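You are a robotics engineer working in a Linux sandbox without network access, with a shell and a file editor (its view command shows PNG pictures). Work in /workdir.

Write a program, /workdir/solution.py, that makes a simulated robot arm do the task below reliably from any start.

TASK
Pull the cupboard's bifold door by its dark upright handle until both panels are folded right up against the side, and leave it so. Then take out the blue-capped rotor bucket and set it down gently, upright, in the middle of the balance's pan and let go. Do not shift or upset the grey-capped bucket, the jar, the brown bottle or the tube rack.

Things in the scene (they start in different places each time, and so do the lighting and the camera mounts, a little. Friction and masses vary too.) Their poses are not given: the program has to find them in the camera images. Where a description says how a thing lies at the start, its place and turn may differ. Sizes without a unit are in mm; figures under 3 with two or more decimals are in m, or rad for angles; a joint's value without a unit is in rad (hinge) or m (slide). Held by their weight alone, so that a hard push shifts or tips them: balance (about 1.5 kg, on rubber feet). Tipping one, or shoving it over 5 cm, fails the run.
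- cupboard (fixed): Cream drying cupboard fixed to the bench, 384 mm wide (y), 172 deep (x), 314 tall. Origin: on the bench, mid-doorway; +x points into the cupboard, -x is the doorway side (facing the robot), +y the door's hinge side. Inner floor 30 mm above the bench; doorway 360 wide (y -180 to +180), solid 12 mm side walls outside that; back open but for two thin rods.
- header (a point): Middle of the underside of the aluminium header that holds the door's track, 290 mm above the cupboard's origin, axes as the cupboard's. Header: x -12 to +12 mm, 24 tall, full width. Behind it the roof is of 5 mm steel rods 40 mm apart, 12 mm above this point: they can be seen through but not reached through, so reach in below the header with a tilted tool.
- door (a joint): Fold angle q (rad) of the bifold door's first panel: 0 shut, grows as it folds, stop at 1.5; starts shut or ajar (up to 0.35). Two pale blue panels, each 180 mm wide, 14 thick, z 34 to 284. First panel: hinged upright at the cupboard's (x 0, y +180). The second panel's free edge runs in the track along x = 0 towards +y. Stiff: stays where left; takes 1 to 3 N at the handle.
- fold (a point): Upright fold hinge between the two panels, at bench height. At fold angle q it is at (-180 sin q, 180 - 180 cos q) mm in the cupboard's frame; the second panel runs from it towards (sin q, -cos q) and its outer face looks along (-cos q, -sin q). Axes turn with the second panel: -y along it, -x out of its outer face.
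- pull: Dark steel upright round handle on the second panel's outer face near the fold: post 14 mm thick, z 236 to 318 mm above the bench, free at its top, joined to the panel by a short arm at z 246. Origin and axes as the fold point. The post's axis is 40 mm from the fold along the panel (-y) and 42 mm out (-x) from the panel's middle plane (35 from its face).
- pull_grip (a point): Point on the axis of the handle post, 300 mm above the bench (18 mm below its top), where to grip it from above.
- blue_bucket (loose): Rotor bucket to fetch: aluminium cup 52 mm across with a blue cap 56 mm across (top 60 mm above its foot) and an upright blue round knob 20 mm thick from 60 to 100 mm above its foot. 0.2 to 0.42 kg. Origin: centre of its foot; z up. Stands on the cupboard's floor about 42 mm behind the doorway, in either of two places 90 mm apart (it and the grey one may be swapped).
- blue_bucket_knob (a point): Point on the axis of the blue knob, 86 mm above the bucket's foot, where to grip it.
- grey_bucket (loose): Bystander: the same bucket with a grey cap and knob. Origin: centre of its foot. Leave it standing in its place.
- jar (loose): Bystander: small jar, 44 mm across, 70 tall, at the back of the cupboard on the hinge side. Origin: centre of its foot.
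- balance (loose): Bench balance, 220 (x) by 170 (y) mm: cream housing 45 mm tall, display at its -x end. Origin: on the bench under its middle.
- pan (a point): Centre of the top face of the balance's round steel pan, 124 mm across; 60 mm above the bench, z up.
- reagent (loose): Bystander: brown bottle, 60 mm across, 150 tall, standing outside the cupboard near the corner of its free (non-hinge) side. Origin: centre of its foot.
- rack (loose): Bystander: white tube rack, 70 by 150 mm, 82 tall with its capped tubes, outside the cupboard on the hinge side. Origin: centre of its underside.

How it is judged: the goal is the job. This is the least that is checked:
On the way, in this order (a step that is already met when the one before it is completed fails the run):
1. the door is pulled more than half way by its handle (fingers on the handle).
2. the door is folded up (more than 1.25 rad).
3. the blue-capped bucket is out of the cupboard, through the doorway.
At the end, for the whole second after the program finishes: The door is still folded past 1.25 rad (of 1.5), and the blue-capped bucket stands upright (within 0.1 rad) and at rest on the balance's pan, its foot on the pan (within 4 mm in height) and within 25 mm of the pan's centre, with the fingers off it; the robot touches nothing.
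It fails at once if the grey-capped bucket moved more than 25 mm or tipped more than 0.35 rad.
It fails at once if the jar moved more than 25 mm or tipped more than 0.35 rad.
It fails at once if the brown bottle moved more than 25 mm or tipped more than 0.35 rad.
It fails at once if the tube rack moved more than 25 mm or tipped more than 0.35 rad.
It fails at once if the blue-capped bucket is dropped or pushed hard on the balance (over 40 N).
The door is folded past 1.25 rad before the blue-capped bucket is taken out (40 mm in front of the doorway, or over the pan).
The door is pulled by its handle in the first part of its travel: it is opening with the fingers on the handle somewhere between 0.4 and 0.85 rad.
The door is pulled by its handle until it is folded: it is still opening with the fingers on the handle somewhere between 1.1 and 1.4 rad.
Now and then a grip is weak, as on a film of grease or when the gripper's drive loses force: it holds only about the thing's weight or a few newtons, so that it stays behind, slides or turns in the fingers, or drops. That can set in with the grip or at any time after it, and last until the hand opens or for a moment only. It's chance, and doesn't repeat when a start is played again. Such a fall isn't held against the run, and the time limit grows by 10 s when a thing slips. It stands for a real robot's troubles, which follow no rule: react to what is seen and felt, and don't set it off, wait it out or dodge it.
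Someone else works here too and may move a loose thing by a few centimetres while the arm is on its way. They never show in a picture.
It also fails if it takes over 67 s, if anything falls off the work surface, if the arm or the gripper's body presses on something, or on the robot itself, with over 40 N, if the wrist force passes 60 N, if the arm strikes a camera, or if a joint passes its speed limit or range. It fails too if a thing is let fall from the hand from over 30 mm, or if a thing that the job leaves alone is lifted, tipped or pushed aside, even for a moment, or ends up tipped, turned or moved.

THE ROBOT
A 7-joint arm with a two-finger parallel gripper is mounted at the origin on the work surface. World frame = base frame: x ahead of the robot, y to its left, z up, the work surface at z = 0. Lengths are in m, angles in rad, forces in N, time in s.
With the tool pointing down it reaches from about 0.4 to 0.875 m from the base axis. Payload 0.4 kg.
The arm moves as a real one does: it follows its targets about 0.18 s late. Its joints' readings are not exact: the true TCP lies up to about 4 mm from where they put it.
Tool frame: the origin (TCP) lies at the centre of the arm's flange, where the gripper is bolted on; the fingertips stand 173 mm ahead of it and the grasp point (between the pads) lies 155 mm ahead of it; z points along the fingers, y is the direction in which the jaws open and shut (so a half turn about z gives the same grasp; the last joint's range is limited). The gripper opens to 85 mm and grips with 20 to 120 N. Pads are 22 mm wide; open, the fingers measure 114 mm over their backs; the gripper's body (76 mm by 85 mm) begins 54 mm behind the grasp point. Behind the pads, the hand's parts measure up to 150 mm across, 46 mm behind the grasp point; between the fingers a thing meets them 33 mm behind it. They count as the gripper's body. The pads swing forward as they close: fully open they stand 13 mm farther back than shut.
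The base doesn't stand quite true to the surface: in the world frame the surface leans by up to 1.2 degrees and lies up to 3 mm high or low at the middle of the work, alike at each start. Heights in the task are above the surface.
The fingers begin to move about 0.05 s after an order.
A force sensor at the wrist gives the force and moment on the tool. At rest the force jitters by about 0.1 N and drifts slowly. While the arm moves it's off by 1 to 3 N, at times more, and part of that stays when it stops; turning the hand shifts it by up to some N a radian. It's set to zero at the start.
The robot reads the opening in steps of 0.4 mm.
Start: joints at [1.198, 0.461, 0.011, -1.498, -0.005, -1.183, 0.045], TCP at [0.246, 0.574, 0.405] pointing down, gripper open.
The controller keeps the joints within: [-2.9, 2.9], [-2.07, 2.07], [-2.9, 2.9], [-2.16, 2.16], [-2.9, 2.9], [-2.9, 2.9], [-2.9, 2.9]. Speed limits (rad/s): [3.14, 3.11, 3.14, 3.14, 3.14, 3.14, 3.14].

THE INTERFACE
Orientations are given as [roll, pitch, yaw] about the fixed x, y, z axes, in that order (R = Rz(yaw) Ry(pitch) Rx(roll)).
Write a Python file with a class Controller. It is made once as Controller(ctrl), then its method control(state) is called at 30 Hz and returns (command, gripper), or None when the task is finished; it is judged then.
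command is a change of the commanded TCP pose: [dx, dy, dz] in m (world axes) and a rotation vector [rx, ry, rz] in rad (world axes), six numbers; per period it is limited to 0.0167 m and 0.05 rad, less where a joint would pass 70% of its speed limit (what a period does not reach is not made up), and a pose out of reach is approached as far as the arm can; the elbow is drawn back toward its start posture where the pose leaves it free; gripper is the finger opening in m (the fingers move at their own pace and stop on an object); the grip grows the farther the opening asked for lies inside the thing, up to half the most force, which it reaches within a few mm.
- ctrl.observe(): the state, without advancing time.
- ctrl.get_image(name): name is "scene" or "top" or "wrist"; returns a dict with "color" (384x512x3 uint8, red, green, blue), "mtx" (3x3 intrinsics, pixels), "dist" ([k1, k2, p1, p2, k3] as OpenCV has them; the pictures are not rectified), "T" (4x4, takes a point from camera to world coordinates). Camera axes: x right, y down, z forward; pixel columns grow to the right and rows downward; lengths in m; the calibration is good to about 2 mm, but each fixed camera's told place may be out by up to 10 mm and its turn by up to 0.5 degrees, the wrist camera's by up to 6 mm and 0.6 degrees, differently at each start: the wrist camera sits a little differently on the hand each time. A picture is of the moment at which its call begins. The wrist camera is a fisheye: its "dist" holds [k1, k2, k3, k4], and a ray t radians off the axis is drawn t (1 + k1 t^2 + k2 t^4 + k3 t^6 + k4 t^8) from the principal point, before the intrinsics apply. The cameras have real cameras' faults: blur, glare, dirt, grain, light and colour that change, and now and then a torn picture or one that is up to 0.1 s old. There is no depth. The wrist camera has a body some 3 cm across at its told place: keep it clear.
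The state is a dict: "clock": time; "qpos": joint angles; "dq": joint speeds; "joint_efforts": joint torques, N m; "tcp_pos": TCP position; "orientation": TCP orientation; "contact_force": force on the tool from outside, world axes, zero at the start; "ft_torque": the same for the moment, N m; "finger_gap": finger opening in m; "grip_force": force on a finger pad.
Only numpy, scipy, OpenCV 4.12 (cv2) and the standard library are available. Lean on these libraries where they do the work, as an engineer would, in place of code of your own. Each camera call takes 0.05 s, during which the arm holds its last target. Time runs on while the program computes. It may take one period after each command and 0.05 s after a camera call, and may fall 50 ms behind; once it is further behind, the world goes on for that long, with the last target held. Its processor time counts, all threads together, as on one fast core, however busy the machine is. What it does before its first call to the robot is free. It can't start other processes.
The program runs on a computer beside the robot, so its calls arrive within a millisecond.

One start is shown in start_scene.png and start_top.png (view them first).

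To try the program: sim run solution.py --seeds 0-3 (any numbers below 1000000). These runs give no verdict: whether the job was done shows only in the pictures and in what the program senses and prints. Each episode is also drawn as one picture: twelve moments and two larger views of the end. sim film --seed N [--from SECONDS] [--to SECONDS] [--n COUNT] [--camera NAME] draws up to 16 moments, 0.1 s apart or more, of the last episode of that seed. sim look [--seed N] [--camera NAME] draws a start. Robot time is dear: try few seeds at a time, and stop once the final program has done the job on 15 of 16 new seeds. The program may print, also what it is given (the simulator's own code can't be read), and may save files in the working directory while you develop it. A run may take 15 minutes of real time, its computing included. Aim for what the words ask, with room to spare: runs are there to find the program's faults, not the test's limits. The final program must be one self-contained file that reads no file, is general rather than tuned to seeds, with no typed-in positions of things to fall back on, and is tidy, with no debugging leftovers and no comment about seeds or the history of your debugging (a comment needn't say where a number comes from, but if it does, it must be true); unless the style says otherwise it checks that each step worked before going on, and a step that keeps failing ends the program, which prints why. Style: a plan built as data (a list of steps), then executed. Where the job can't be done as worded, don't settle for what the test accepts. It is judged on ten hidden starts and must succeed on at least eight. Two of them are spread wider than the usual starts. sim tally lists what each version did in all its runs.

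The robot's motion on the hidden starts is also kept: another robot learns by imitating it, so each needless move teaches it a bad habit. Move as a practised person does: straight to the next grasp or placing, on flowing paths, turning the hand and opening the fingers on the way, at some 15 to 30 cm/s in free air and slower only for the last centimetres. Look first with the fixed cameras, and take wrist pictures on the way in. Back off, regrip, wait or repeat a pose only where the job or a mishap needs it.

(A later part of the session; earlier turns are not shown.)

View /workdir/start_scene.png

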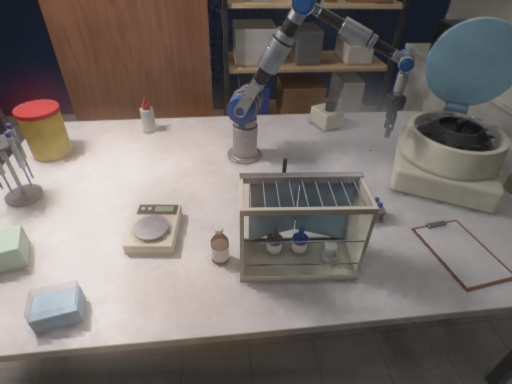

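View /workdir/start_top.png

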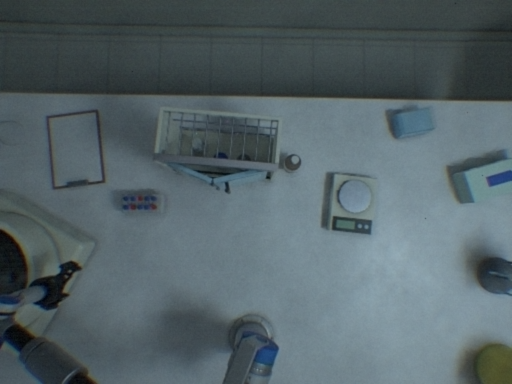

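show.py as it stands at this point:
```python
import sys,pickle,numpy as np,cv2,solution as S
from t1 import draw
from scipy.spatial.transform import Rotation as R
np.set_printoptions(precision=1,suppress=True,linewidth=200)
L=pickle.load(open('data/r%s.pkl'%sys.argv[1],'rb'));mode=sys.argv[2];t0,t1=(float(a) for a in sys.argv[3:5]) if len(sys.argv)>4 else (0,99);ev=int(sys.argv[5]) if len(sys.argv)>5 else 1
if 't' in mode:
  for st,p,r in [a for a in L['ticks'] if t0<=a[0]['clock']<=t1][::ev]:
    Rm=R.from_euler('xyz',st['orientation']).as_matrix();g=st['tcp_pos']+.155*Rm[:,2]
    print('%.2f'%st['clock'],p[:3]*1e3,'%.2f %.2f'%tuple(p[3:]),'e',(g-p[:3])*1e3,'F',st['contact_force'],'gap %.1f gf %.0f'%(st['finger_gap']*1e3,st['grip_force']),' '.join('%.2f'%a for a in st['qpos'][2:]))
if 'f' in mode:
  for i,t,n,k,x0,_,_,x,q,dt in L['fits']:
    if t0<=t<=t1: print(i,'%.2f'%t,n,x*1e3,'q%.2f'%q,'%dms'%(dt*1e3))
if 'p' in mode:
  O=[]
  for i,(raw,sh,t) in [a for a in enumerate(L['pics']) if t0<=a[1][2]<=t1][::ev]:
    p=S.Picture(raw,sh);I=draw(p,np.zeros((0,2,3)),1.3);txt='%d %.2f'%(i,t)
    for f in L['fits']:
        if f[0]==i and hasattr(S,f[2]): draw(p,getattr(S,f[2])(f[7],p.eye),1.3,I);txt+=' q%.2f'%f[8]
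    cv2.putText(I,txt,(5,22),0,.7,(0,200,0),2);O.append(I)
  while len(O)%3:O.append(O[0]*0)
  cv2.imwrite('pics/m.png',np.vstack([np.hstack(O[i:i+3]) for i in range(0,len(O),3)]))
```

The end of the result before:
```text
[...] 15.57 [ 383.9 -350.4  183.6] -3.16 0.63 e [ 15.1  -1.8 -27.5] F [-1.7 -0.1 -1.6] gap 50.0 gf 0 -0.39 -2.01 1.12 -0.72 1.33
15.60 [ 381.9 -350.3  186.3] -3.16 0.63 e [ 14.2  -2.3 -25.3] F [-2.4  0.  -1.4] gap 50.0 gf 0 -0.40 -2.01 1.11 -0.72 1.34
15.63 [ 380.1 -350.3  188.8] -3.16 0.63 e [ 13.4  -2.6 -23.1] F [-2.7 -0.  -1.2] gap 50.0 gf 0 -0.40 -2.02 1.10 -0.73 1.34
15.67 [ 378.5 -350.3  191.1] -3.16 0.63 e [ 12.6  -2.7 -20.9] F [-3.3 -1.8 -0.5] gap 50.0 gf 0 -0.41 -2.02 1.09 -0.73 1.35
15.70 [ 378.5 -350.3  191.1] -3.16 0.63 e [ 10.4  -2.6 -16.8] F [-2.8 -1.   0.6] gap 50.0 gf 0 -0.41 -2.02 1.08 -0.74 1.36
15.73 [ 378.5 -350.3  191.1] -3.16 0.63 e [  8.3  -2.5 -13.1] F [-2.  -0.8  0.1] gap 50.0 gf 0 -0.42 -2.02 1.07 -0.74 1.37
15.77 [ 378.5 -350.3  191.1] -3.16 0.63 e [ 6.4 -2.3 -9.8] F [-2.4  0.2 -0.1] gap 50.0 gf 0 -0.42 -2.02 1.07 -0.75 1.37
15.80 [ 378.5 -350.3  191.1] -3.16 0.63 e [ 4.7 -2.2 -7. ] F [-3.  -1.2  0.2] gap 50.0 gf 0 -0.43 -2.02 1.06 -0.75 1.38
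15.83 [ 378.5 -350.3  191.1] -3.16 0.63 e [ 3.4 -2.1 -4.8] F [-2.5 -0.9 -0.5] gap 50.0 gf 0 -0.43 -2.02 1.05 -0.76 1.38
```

```bash
cd /workdir && cat > t8.py <<'E'
import sys,pickle,numpy as np,solution as S
from scipy.spatial.transform import Rotation as R
np.set_printoptions(precision=1,suppress=True,linewidth=220)
for k in sys.argv[1:]:
    L=pickle.load(open('data/r%s.pkl'%k,'rb'));sc=S.Scene();vars(sc).update(L['scene']);ev=dict((n,t) for t,n in L['events'])
    qs=np.linspace(0,1.7,341);PP=np.array([sc.handle_pose(q)[:3] for q in qs]);print(k,ev)
    for st,p,r in [a for a in L['ticks'] if ev['fold the door']<=a[0]['clock']<=ev['leave the handle']+.2][::3]:
        Rm=R.from_euler('xyz',st['orientation']).as_matrix();g=st['tcp_pos']+.155*Rm[:,2];i=np.argmin(np.linalg.norm(PP-g,axis=1));t=np.gradient(PP,axis=0)[i];t/=np.linalg.norm(t);n=np.cross(S.UP,t);F=np.array(st['contact_force'])
        print(' %.2f q %.3f off'%(st['clock'],qs[i]),(g-PP[i])*1e3,'Ft %.1f Fn %.1f Fz %.1f gap %.1f'%(F@t,F@n,F[2],st['finger_gap']*1e3))
E
python3 t8.py 30 31 32 33; python3 show.py 30 t 0 4.6 4
```

```text
30 {'survey the bench': 0.0, 'grip the handle': 0.0333, 'fold the door': 4.4, 'leave the handle': 6.2333, 'grip the knob': 6.4, 'carry the bucket': 11.2167, 'set the bucket down': 14.7333, 'let go': 15.2333}
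 4.40 q 0.270 off [-0.3  0.1 -0. ] Ft 2.8 Fn -2.5 Fz 11.3 gap 12.9
 4.50 q 0.265 off [-0.2  0.1 -0. ] Ft 1.4 Fn -1.0 Fz 14.2 gap 12.9
 4.60 q 0.270 off [ 0.2  0.1 -0. ] Ft -2.4 Fn -1.1 Fz 10.0 gap 12.9
 4.70 q 0.305 off [-0.2  0.2 -0. ] Ft -1.8 Fn -0.9 Fz 9.9 gap 12.9
 4.80 q 0.380 off [ 0.1  0.2 -0.1] Ft -1.9 Fn 0.4 Fz 6.4 gap 12.9
 4.90 q 0.470 off [ 0.1  0.3 -0.2] Ft -2.4 Fn 1.3 Fz 4.7 gap 12.9
 5.00 q 0.560 off [ 0.1  0.3 -0.3] Ft -1.8 Fn -3.3 Fz 4.5 gap 12.9
 5.10 q 0.650 off [ 0.   0.4 -0.3] Ft -1.6 Fn -1.7 Fz 2.3 gap 12.9
 5.20 q 0.745 off [ 0.1  0.2 -0.3] Ft -0.1 Fn -0.0 Fz 2.6 gap 12.9
 5.30 q 0.840 off [ 0.   0.1 -0.4] Ft -1.1 Fn 2.3 Fz 2.0 gap 12.9
 5.40 q 0.935 off [-0.1  0.1 -0.4] Ft -1.8 Fn 3.7 Fz 4.6 gap 12.9
 5.50 q 1.030 off [-0.2  0.  -0.4] Ft -0.6 Fn 8.1 Fz 5.9 gap 12.9
 5.60 q 1.125 off [-0.4  0.1 -0.4] Ft -1.5 Fn 12.0 Fz 9.4 gap 12.9
 5.70 q 1.215 off [-0.6  0.2 -0.3] Ft 0.4 Fn 14.5 Fz 10.0 gap 12.9
 5.80 q 1.290 off [-0.8  0.4 -0.3] Ft -1.4 Fn 11.3 Fz 13.6 gap 12.9
 5.90 q 1.350 off [-1.   0.2 -0.2] Ft 0.8 Fn 3.9 Fz 6.0 gap 12.9
 6.00 q 1.395 off [-1.2  0.5 -0. ] Ft -0.3 Fn -3.6 Fz -8.6 gap 12.9
 6.10 q 1.435 off [-1.4 -0.1  0.1] Ft -1.4 Fn -10.5 Fz -20.0 gap 12.9
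 6.20 q 1.455 off [-1.4  0.6  0.1] Ft -0.1 Fn -7.4 Fz -16.2 gap 12.9
 6.30 q 1.465 off [-1.5  0.1 -0. ] Ft -2.3 Fn -3.2 Fz -6.7 gap 14.0
 6.40 q 1.470 off [-0.9  0.4  1.7] Ft 0.4 Fn -0.3 Fz -0.7 gap 28.7
31 {'survey the bench': 0.0, 'grip the handle': 0.0333, 'fold the door': 4.6333, 'leave the handle': 6.5, 'grip the knob': 6.6667, 'carry the bucket': 11.45, 'set the bucket down': 14.5, 'let go': 15.0}
 4.63 q 0.235 off [ 0.   0.6 -0.4] Ft 0.6 Fn -3.0 Fz 14.6 gap 12.9
 4.73 q 0.230 off [-0.1  0.6 -0.4] Ft 1.6 Fn -1.6 Fz 10.1 gap 12.9
 4.83 q 0.235 off [ 0.2  0.6 -0.4] Ft -1.3 Fn -1.1 Fz 9.7 gap 12.9
 4.93 q 0.270 off [-0.2  0.7 -0.4] Ft -1.4 Fn -1.6 Fz 10.8 gap 12.9
 5.03 q 0.345 off [ 0.2  0.6 -0.5] Ft -2.2 Fn 0.7 Fz 6.3 gap 12.9
 5.13 q 0.435 off [ 0.2  0.6 -0.5] Ft -2.2 Fn 1.5 Fz 3.8 gap 12.9
 5.23 q 0.530 off [ 0.3  0.5 -0.6] Ft -2.6 Fn 3.7 Fz 1.6 gap 12.9
 5.33 q 0.620 off [ 0.1  0.5 -0.6] Ft -1.7 Fn -0.1 Fz 1.4 gap 12.9
 5.43 q 0.715 off [ 0.4 -0.1 -0.7] Ft -3.1 Fn -0.5 Fz 2.5 gap 12.9
 5.53 q 0.805 off [-0.   0.3 -0.8] Ft -1.6 Fn -1.4 Fz 2.5 gap 12.9
 5.63 q 0.900 off [-0.1  0.2 -0.7] Ft -0.3 Fn 2.8 Fz 3.7 gap 12.9
 5.73 q 0.995 off [-0.3  0.1 -0.7] Ft -2.0 Fn 3.7 Fz 5.2 gap 12.9
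 5.83 q 1.090 off [-0.4  0.1 -0.7] Ft -2.8 Fn 7.4 Fz 6.3 gap 12.9
 5.93 q 1.180 off [-0.6  0.4 -0.7] Ft 0.1 Fn 12.3 Fz 6.4 gap 12.9
 6.03 q 1.265 off [-0.7 -0.4 -0.6] Ft -2.2 Fn 12.4 Fz 7.9 gap 12.9
 6.13 q 1.330 off [-0.9 -0.1 -0.6] Ft 0.2 Fn 11.6 Fz 6.1 gap 12.9
 6.23 q 1.380 off [-1.   0.3 -0.5] Ft -0.9 Fn 7.9 Fz 4.7 gap 12.9
 6.33 q 1.420 off [-1.2  0.2 -0.5] Ft -1.3 Fn 5.4 Fz 6.9 gap 12.9
 6.43 q 1.450 off [-1.3 -0.1 -0.5] Ft 0.2 Fn 3.5 Fz 8.0 gap 12.9
 6.53 q 1.460 off [-1.3  0.4 -0.5] Ft 0.3 Fn 2.4 Fz 5.8 gap 12.9
 6.63 q 1.465 off [-1.5  0.2 -0.6] Ft -0.2 Fn 1.0 Fz -0.1 gap 23.6
32 {'survey the bench': 0.0, 'grip the handle': 0.0333, 'fold the door': 3.4833, 'leave the handle': 5.35, 'grip the knob': 5.5167, 'carry the bucket': 10.15, 'set the bucket down': 14.6917, 'let go': 14.8917}
 3.48 q 0.240 off [-0.   1.5  1.4] Ft 4.2 Fn 0.4 Fz 18.8 gap 12.1
 3.58 q 0.235 off [0.  1.5 1.4] Ft 3.7 Fn -1.0 Fz 22.9 gap 12.1
 3.68 q 0.240 off [0.6 1.5 1.5] Ft -0.0 Fn -1.1 Fz 10.5 gap 12.1
 3.78 q 0.275 off [0.3 1.7 1.5] Ft 0.6 Fn 0.4 Fz 8.8 gap 12.1
 3.88 q 0.345 off [0.5 1.8 1.5] Ft -1.8 Fn -3.2 Fz 4.1 gap 12.1
 3.98 q 0.435 off [1.  1.7 1.4] Ft 1.5 Fn -2.6 Fz 2.5 gap 12.1
 4.08 q 0.530 off [1.2 1.5 1.4] Ft -0.9 Fn 0.1 Fz 2.0 gap 12.1
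 4.18 q 0.625 off [1.2 1.3 1.3] Ft 0.8 Fn 1.8 Fz 3.5 gap 12.1
 4.28 q 0.725 off [1.3 0.5 1.2] Ft -1.1 Fn 5.6 Fz 4.5 gap 12.1
 4.38 q 0.820 off [0.8 0.3 1.2] Ft -2.5 Fn 8.1 Fz 7.1 gap 12.1
 4.48 q 0.915 off [ 0.1 -0.2  1.3] Ft -0.9 Fn 2.2 Fz 3.5 gap 12.1
 4.58 q 1.005 off [-0.6 -0.2  1.4] Ft 0.6 Fn 3.1 Fz -3.9 gap 12.1
 4.68 q 1.100 off [-1.4 -0.3  1.4] Ft -0.3 Fn 7.0 Fz 2.7 gap 12.1
 4.78 q 1.190 off [-2.2  0.3  1.4] Ft -0.7 Fn 11.1 Fz 4.3 gap 12.1
 4.88 q 1.275 off [-2.9 -0.2  1.5] Ft 0.0 Fn 13.8 Fz 7.5 gap 12.1
 4.98 q 1.340 off [-3.5  0.   1.6] Ft -0.4 Fn 14.7 Fz 4.8 gap 12.1
 5.08 q 1.390 off [-3.9  0.2  1.7] Ft -0.8 Fn 13.7 Fz 5.1 gap 12.1
 5.18 q 1.425 off [-4.2  1.1  1.8] Ft -0.5 Fn 12.1 Fz 2.9 gap 12.1
 5.28 q 1.455 off [-4.5  0.8  1.8] Ft -0.2 Fn 10.5 Fz 2.9 gap 12.1
 5.38 q 1.465 off [-4.6  1.1  1.8] Ft -0.0 Fn 8.9 Fz 1.0 gap 12.1
 5.48 q 1.470 off [-3.8  0.4  2.3] Ft -0.2 Fn 1.0 Fz 0.4 gap 23.2
33 {'survey the bench': 0.0, 'grip the handle': 0.0333, 'fold the door': 4.4833, 'leave the handle': 6.4167, 'grip the knob': 6.5833, 'carry the bucket': 11.2333, 'set the bucket down': 14.6333, 'let go': 15.3}
 4.48 q 0.205 off [0.1 0.1 0.4] Ft 2.5 Fn -0.5 Fz 11.1 gap 12.9
 4.58 q 0.200 off [0.1 0.  0.3] Ft 2.2 Fn -0.5 Fz 16.0 gap 12.9
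 4.68 q 0.200 off [-0.1  0.1  0.4] Ft -1.7 Fn 0.2 Fz 9.5 gap 12.9
 4.78 q 0.240 off [0.1 0.  0.4] Ft -1.3 Fn 0.8 Fz 9.2 gap 12.9
 4.88 q 0.310 off [-0.2  0.1  0.3] Ft -1.3 Fn 1.6 Fz 6.5 gap 12.9
 4.98 q 0.400 off [0.  0.  0.2] Ft -1.9 Fn 0.5 Fz 5.7 gap 12.9
 5.08 q 0.490 off [ 0.1 -0.1  0.1] Ft -2.3 Fn -2.1 Fz 3.4 gap 12.9
 5.18 q 0.580 off [-0.2  0.1  0.1] Ft -1.3 Fn 0.3 Fz 1.9 gap 12.9
 5.28 q 0.675 off [-0.2 -0.   0.1] Ft -1.5 Fn 3.0 Fz 3.8 gap 12.9
 5.38 q 0.770 off [-0.1 -0.2  0. ] Ft -0.7 Fn 8.4 Fz 6.3 gap 12.9
 5.48 q 0.865 off [-0.3 -0.2  0. ] Ft -2.8 Fn 9.2 Fz 8.1 gap 12.9
 5.58 q 0.960 off [-0.6  0.2  0. ] Ft -1.7 Fn 11.1 Fz 10.8 gap 12.9
 5.68 q 1.060 off [-0.7 -0.1  0.1] Ft -1.0 Fn 13.7 Fz 9.3 gap 12.9
 5.78 q 1.155 off [-1.1 -0.   0.2] Ft -1.2 Fn 5.0 Fz 4.9 gap 12.9
 5.88 q 1.240 off [-1.4 -0.1  0.4] Ft -1.4 Fn -2.8 Fz -10.2 gap 12.9
 5.98 q 1.305 off [-1.5  0.2  0.4] Ft -0.8 Fn -0.6 Fz -7.2 gap 12.9
 6.08 q 1.360 off [-1.7  0.1  0.5] Ft -0.8 Fn 1.2 Fz -6.5 gap 12.9
 6.18 q 1.405 off [-1.8  0.1  0.6] Ft -0.7 Fn 0.4 Fz -11.6 gap 12.9
 6.28 q 1.440 off [-1.8  0.8  0.7] Ft 0.1 Fn 1.4 Fz -14.0 gap 12.9
 6.38 q 1.465 off [-2.   0.1  0.7] Ft -1.2 Fn 0.8 Fz -16.3 gap 12.9
 6.48 q 1.470 off [-2.   0.4  0.7] Ft -1.2 Fn -1.0 Fz -11.3 gap 14.0
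 6.58 q 1.480 off [0.3 0.2 4. ] Ft 0.7 Fn 0.0 Fz 0.0 gap 28.7
0.00 [245.9 574.2 249. ] 1.17 0.00 e [0. 0. 0.] F [0. 0. 0.] gap 85.4 gf 0 0.01 -1.50 -0.01 -1.18 0.05
0.75 [252.7 558.6 253.7] 1.14 0.00 e [-6.7 15.5 -4.6] F [ 0.1  0.2 -0.5] gap 85.4 gf 0 0.01 -1.50 -0.01 -1.18 0.05
0.88 [263.6 533.4 261.3] 1.10 0.00 e [-16.6  34.1  -9.9] F [-1.7  0.8  0.3] gap 85.4 gf 0 0.01 -1.51 -0.00 -1.18 0.04
1.02 [277.9 500.4 271.2] 1.04 0.00 e [-21.3  46.9 -13.7] F [-0.6  1.4 -0.5] gap 85.4 gf 0 -0.01 -1.54 0.01 -1.18 0.05
1.15 [292.2 467.3 281.2] 0.99 0.00 e [-21.1  50.5 -13.9] F [ 0.9  2.5 -0.5] gap 85.4 gf 0 -0.04 -1.58 0.01 -1.18 0.05
1.28 [306.5 434.3 291.1] 0.93 0.00 e [-20.8  51.4 -13.4] F [-0.2  2.7 -1.8] gap 85.4 gf 0 -0.07 -1.62 0.02 -1.19 0.05
1.42 [320.8 401.2 300.9] 0.88 0.00 e [-20.8  51.5 -13.2] F [-0.8  1.5 -1.2] gap 85.4 gf 0 -0.10 -1.66 0.03 -1.19 0.05
1.55 [335.2 368.1 310.6] 0.82 0.00 e [-20.9  51.4 -13.1] F [ 0.3 -0.1  0.4] gap 85.4 gf 0 -0.13 -1.69 0.03 -1.21 0.04
1.68 [349.5 335.  320.3] 0.76 0.00 e [-20.9  51.2 -13.4] F [ 0.5 -2.  -1.4] gap 85.4 gf 0 -0.15 -1.71 0.03 -1.22 0.03
1.82 [363.9 301.9 329.9] 0.71 0.00 e [-21.   51.2 -13.5] F [ 0.7  1.9 -2. ] gap 85.4 gf 0 -0.18 -1.72 0.03 -1.24 0.03
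1.95 [378.2 268.7 339.4] 0.65 0.00 e [-21.   51.2 -13.4] F [-1.8 -0.2 -0.9] gap 85.4 gf 0 -0.21 -1.73 0.03 -1.25 0.02
2.08 [392.6 235.5 348.7] 0.59 0.00 e [-21.3  51.5 -13.3] F [ 0.6  0.2 -0.5] gap 85.4 gf 0 -0.24 -1.74 0.03 -1.27 0.00
2.22 [407.1 202.3 357.8] 0.52 0.00 e [-22.4  51.1 -14.1] F [-1.2  0.5 -0.1] gap 85.4 gf 0 -0.27 -1.74 0.03 -1.29 -0.01
2.35 [421.5 169.  366.6] 0.46 0.00 e [-23.8  50.5 -15.3] F [-1.6 -0.5  0.3] gap 85.4 gf 0 -0.30 -1.73 0.03 -1.31 -0.02
2.48 [436.  135.7 375.1] 0.39 0.00 e [-23.8  50.6 -14.7] F [ 1.4 -0.1 -1.8] gap 85.4 gf 0 -0.32 -1.72 0.03 -1.33 -0.04
2.62 [450.6 102.2 383.1] 0.32 0.00 e [-24.   50.5 -13.1] F [0.3 0.3 0.2] gap 85.4 gf 0 -0.35 -1.70 0.04 -1.35 -0.06
2.75 [465.3  68.6 390.3] 0.25 0.00 e [-24.8  50.4  -9.2] F [-1.4 -0.1  1.3] gap 71.0 gf 0 -0.37 -1.67 0.04 -1.37 -0.07
2.88 [480.1  34.7 395.6] 0.17 0.00 e [-25.3  50.9  -6.4] F [ 1.3 -0.5  2.5] gap 51.5 gf 0 -0.39 -1.64 0.05 -1.39 -0.08
3.02 [497.4  -4.5 395.4] 0.07 0.00 e [-28.1  56.7   0.2] F [2.7 1.5 2.7] gap 42.0 gf 0 -0.41 -1.60 0.06 -1.41 -0.09
3.25 [512.1 -32.8 365.7] 0.01 0.00 e [-20.4  33.3  32.6] F [2.7 1.7 1.7] gap 42.0 gf 0 -0.43 -1.55 0.08 -1.42 -0.10
3.48 [514.2 -35.2 332.9] 0.00 0.00 e [-5.   4.2 44.1] F [ 1.6 -1.   0.9] gap 42.0 gf 0 -0.44 -1.54 0.10 -1.37 -0.11
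3.82 [514.  -35.  314.1] 0.00 0.00 e [ 0.2 -1.7 19.2] F [ 1.2 -0.   0.1] gap 42.0 gf 0 -0.42 -1.60 0.12 -1.29 -0.11
4.00 [513.4 -35.6 305.4] 0.01 0.00 e [ 1.  -0.1 13.6] F [ 1.5 -0.2  0.6] gap 42.0 gf 0 -0.41 -1.62 0.12 -1.26 -0.12
4.13 [513.4 -35.6 302.7] 0.01 0.00 e [0.7 0.2 7.5] F [ 0.  -0.1 -0.5] gap 42.0 gf 0 -0.39 -1.64 0.12 -1.24 -0.12
4.27 [513.4 -35.6 302.7] 0.01 0.00 e [0.5 0.2 2.2] F [ 0.6 -0.2  0.1] gap 31.3 gf 0 -0.38 -1.65 0.11 -1.23 -0.12
4.40 [512.9 -35.5 302.8] 0.01 0.00 e [ 1.4 -0.1 -0.1] F [-2.5  2.8 11.3] gap 12.9 gf 61 -0.37 -1.65 0.11 -1.22 -0.12
4.53 [505.3 -33.9 303.8] 0.08 0.00 e [ 9.7 -1.9 -1.2] F [-0.6  0.8 11.3] gap 12.9 gf 62 -0.35 -1.65 0.10 -1.22 -0.12
```

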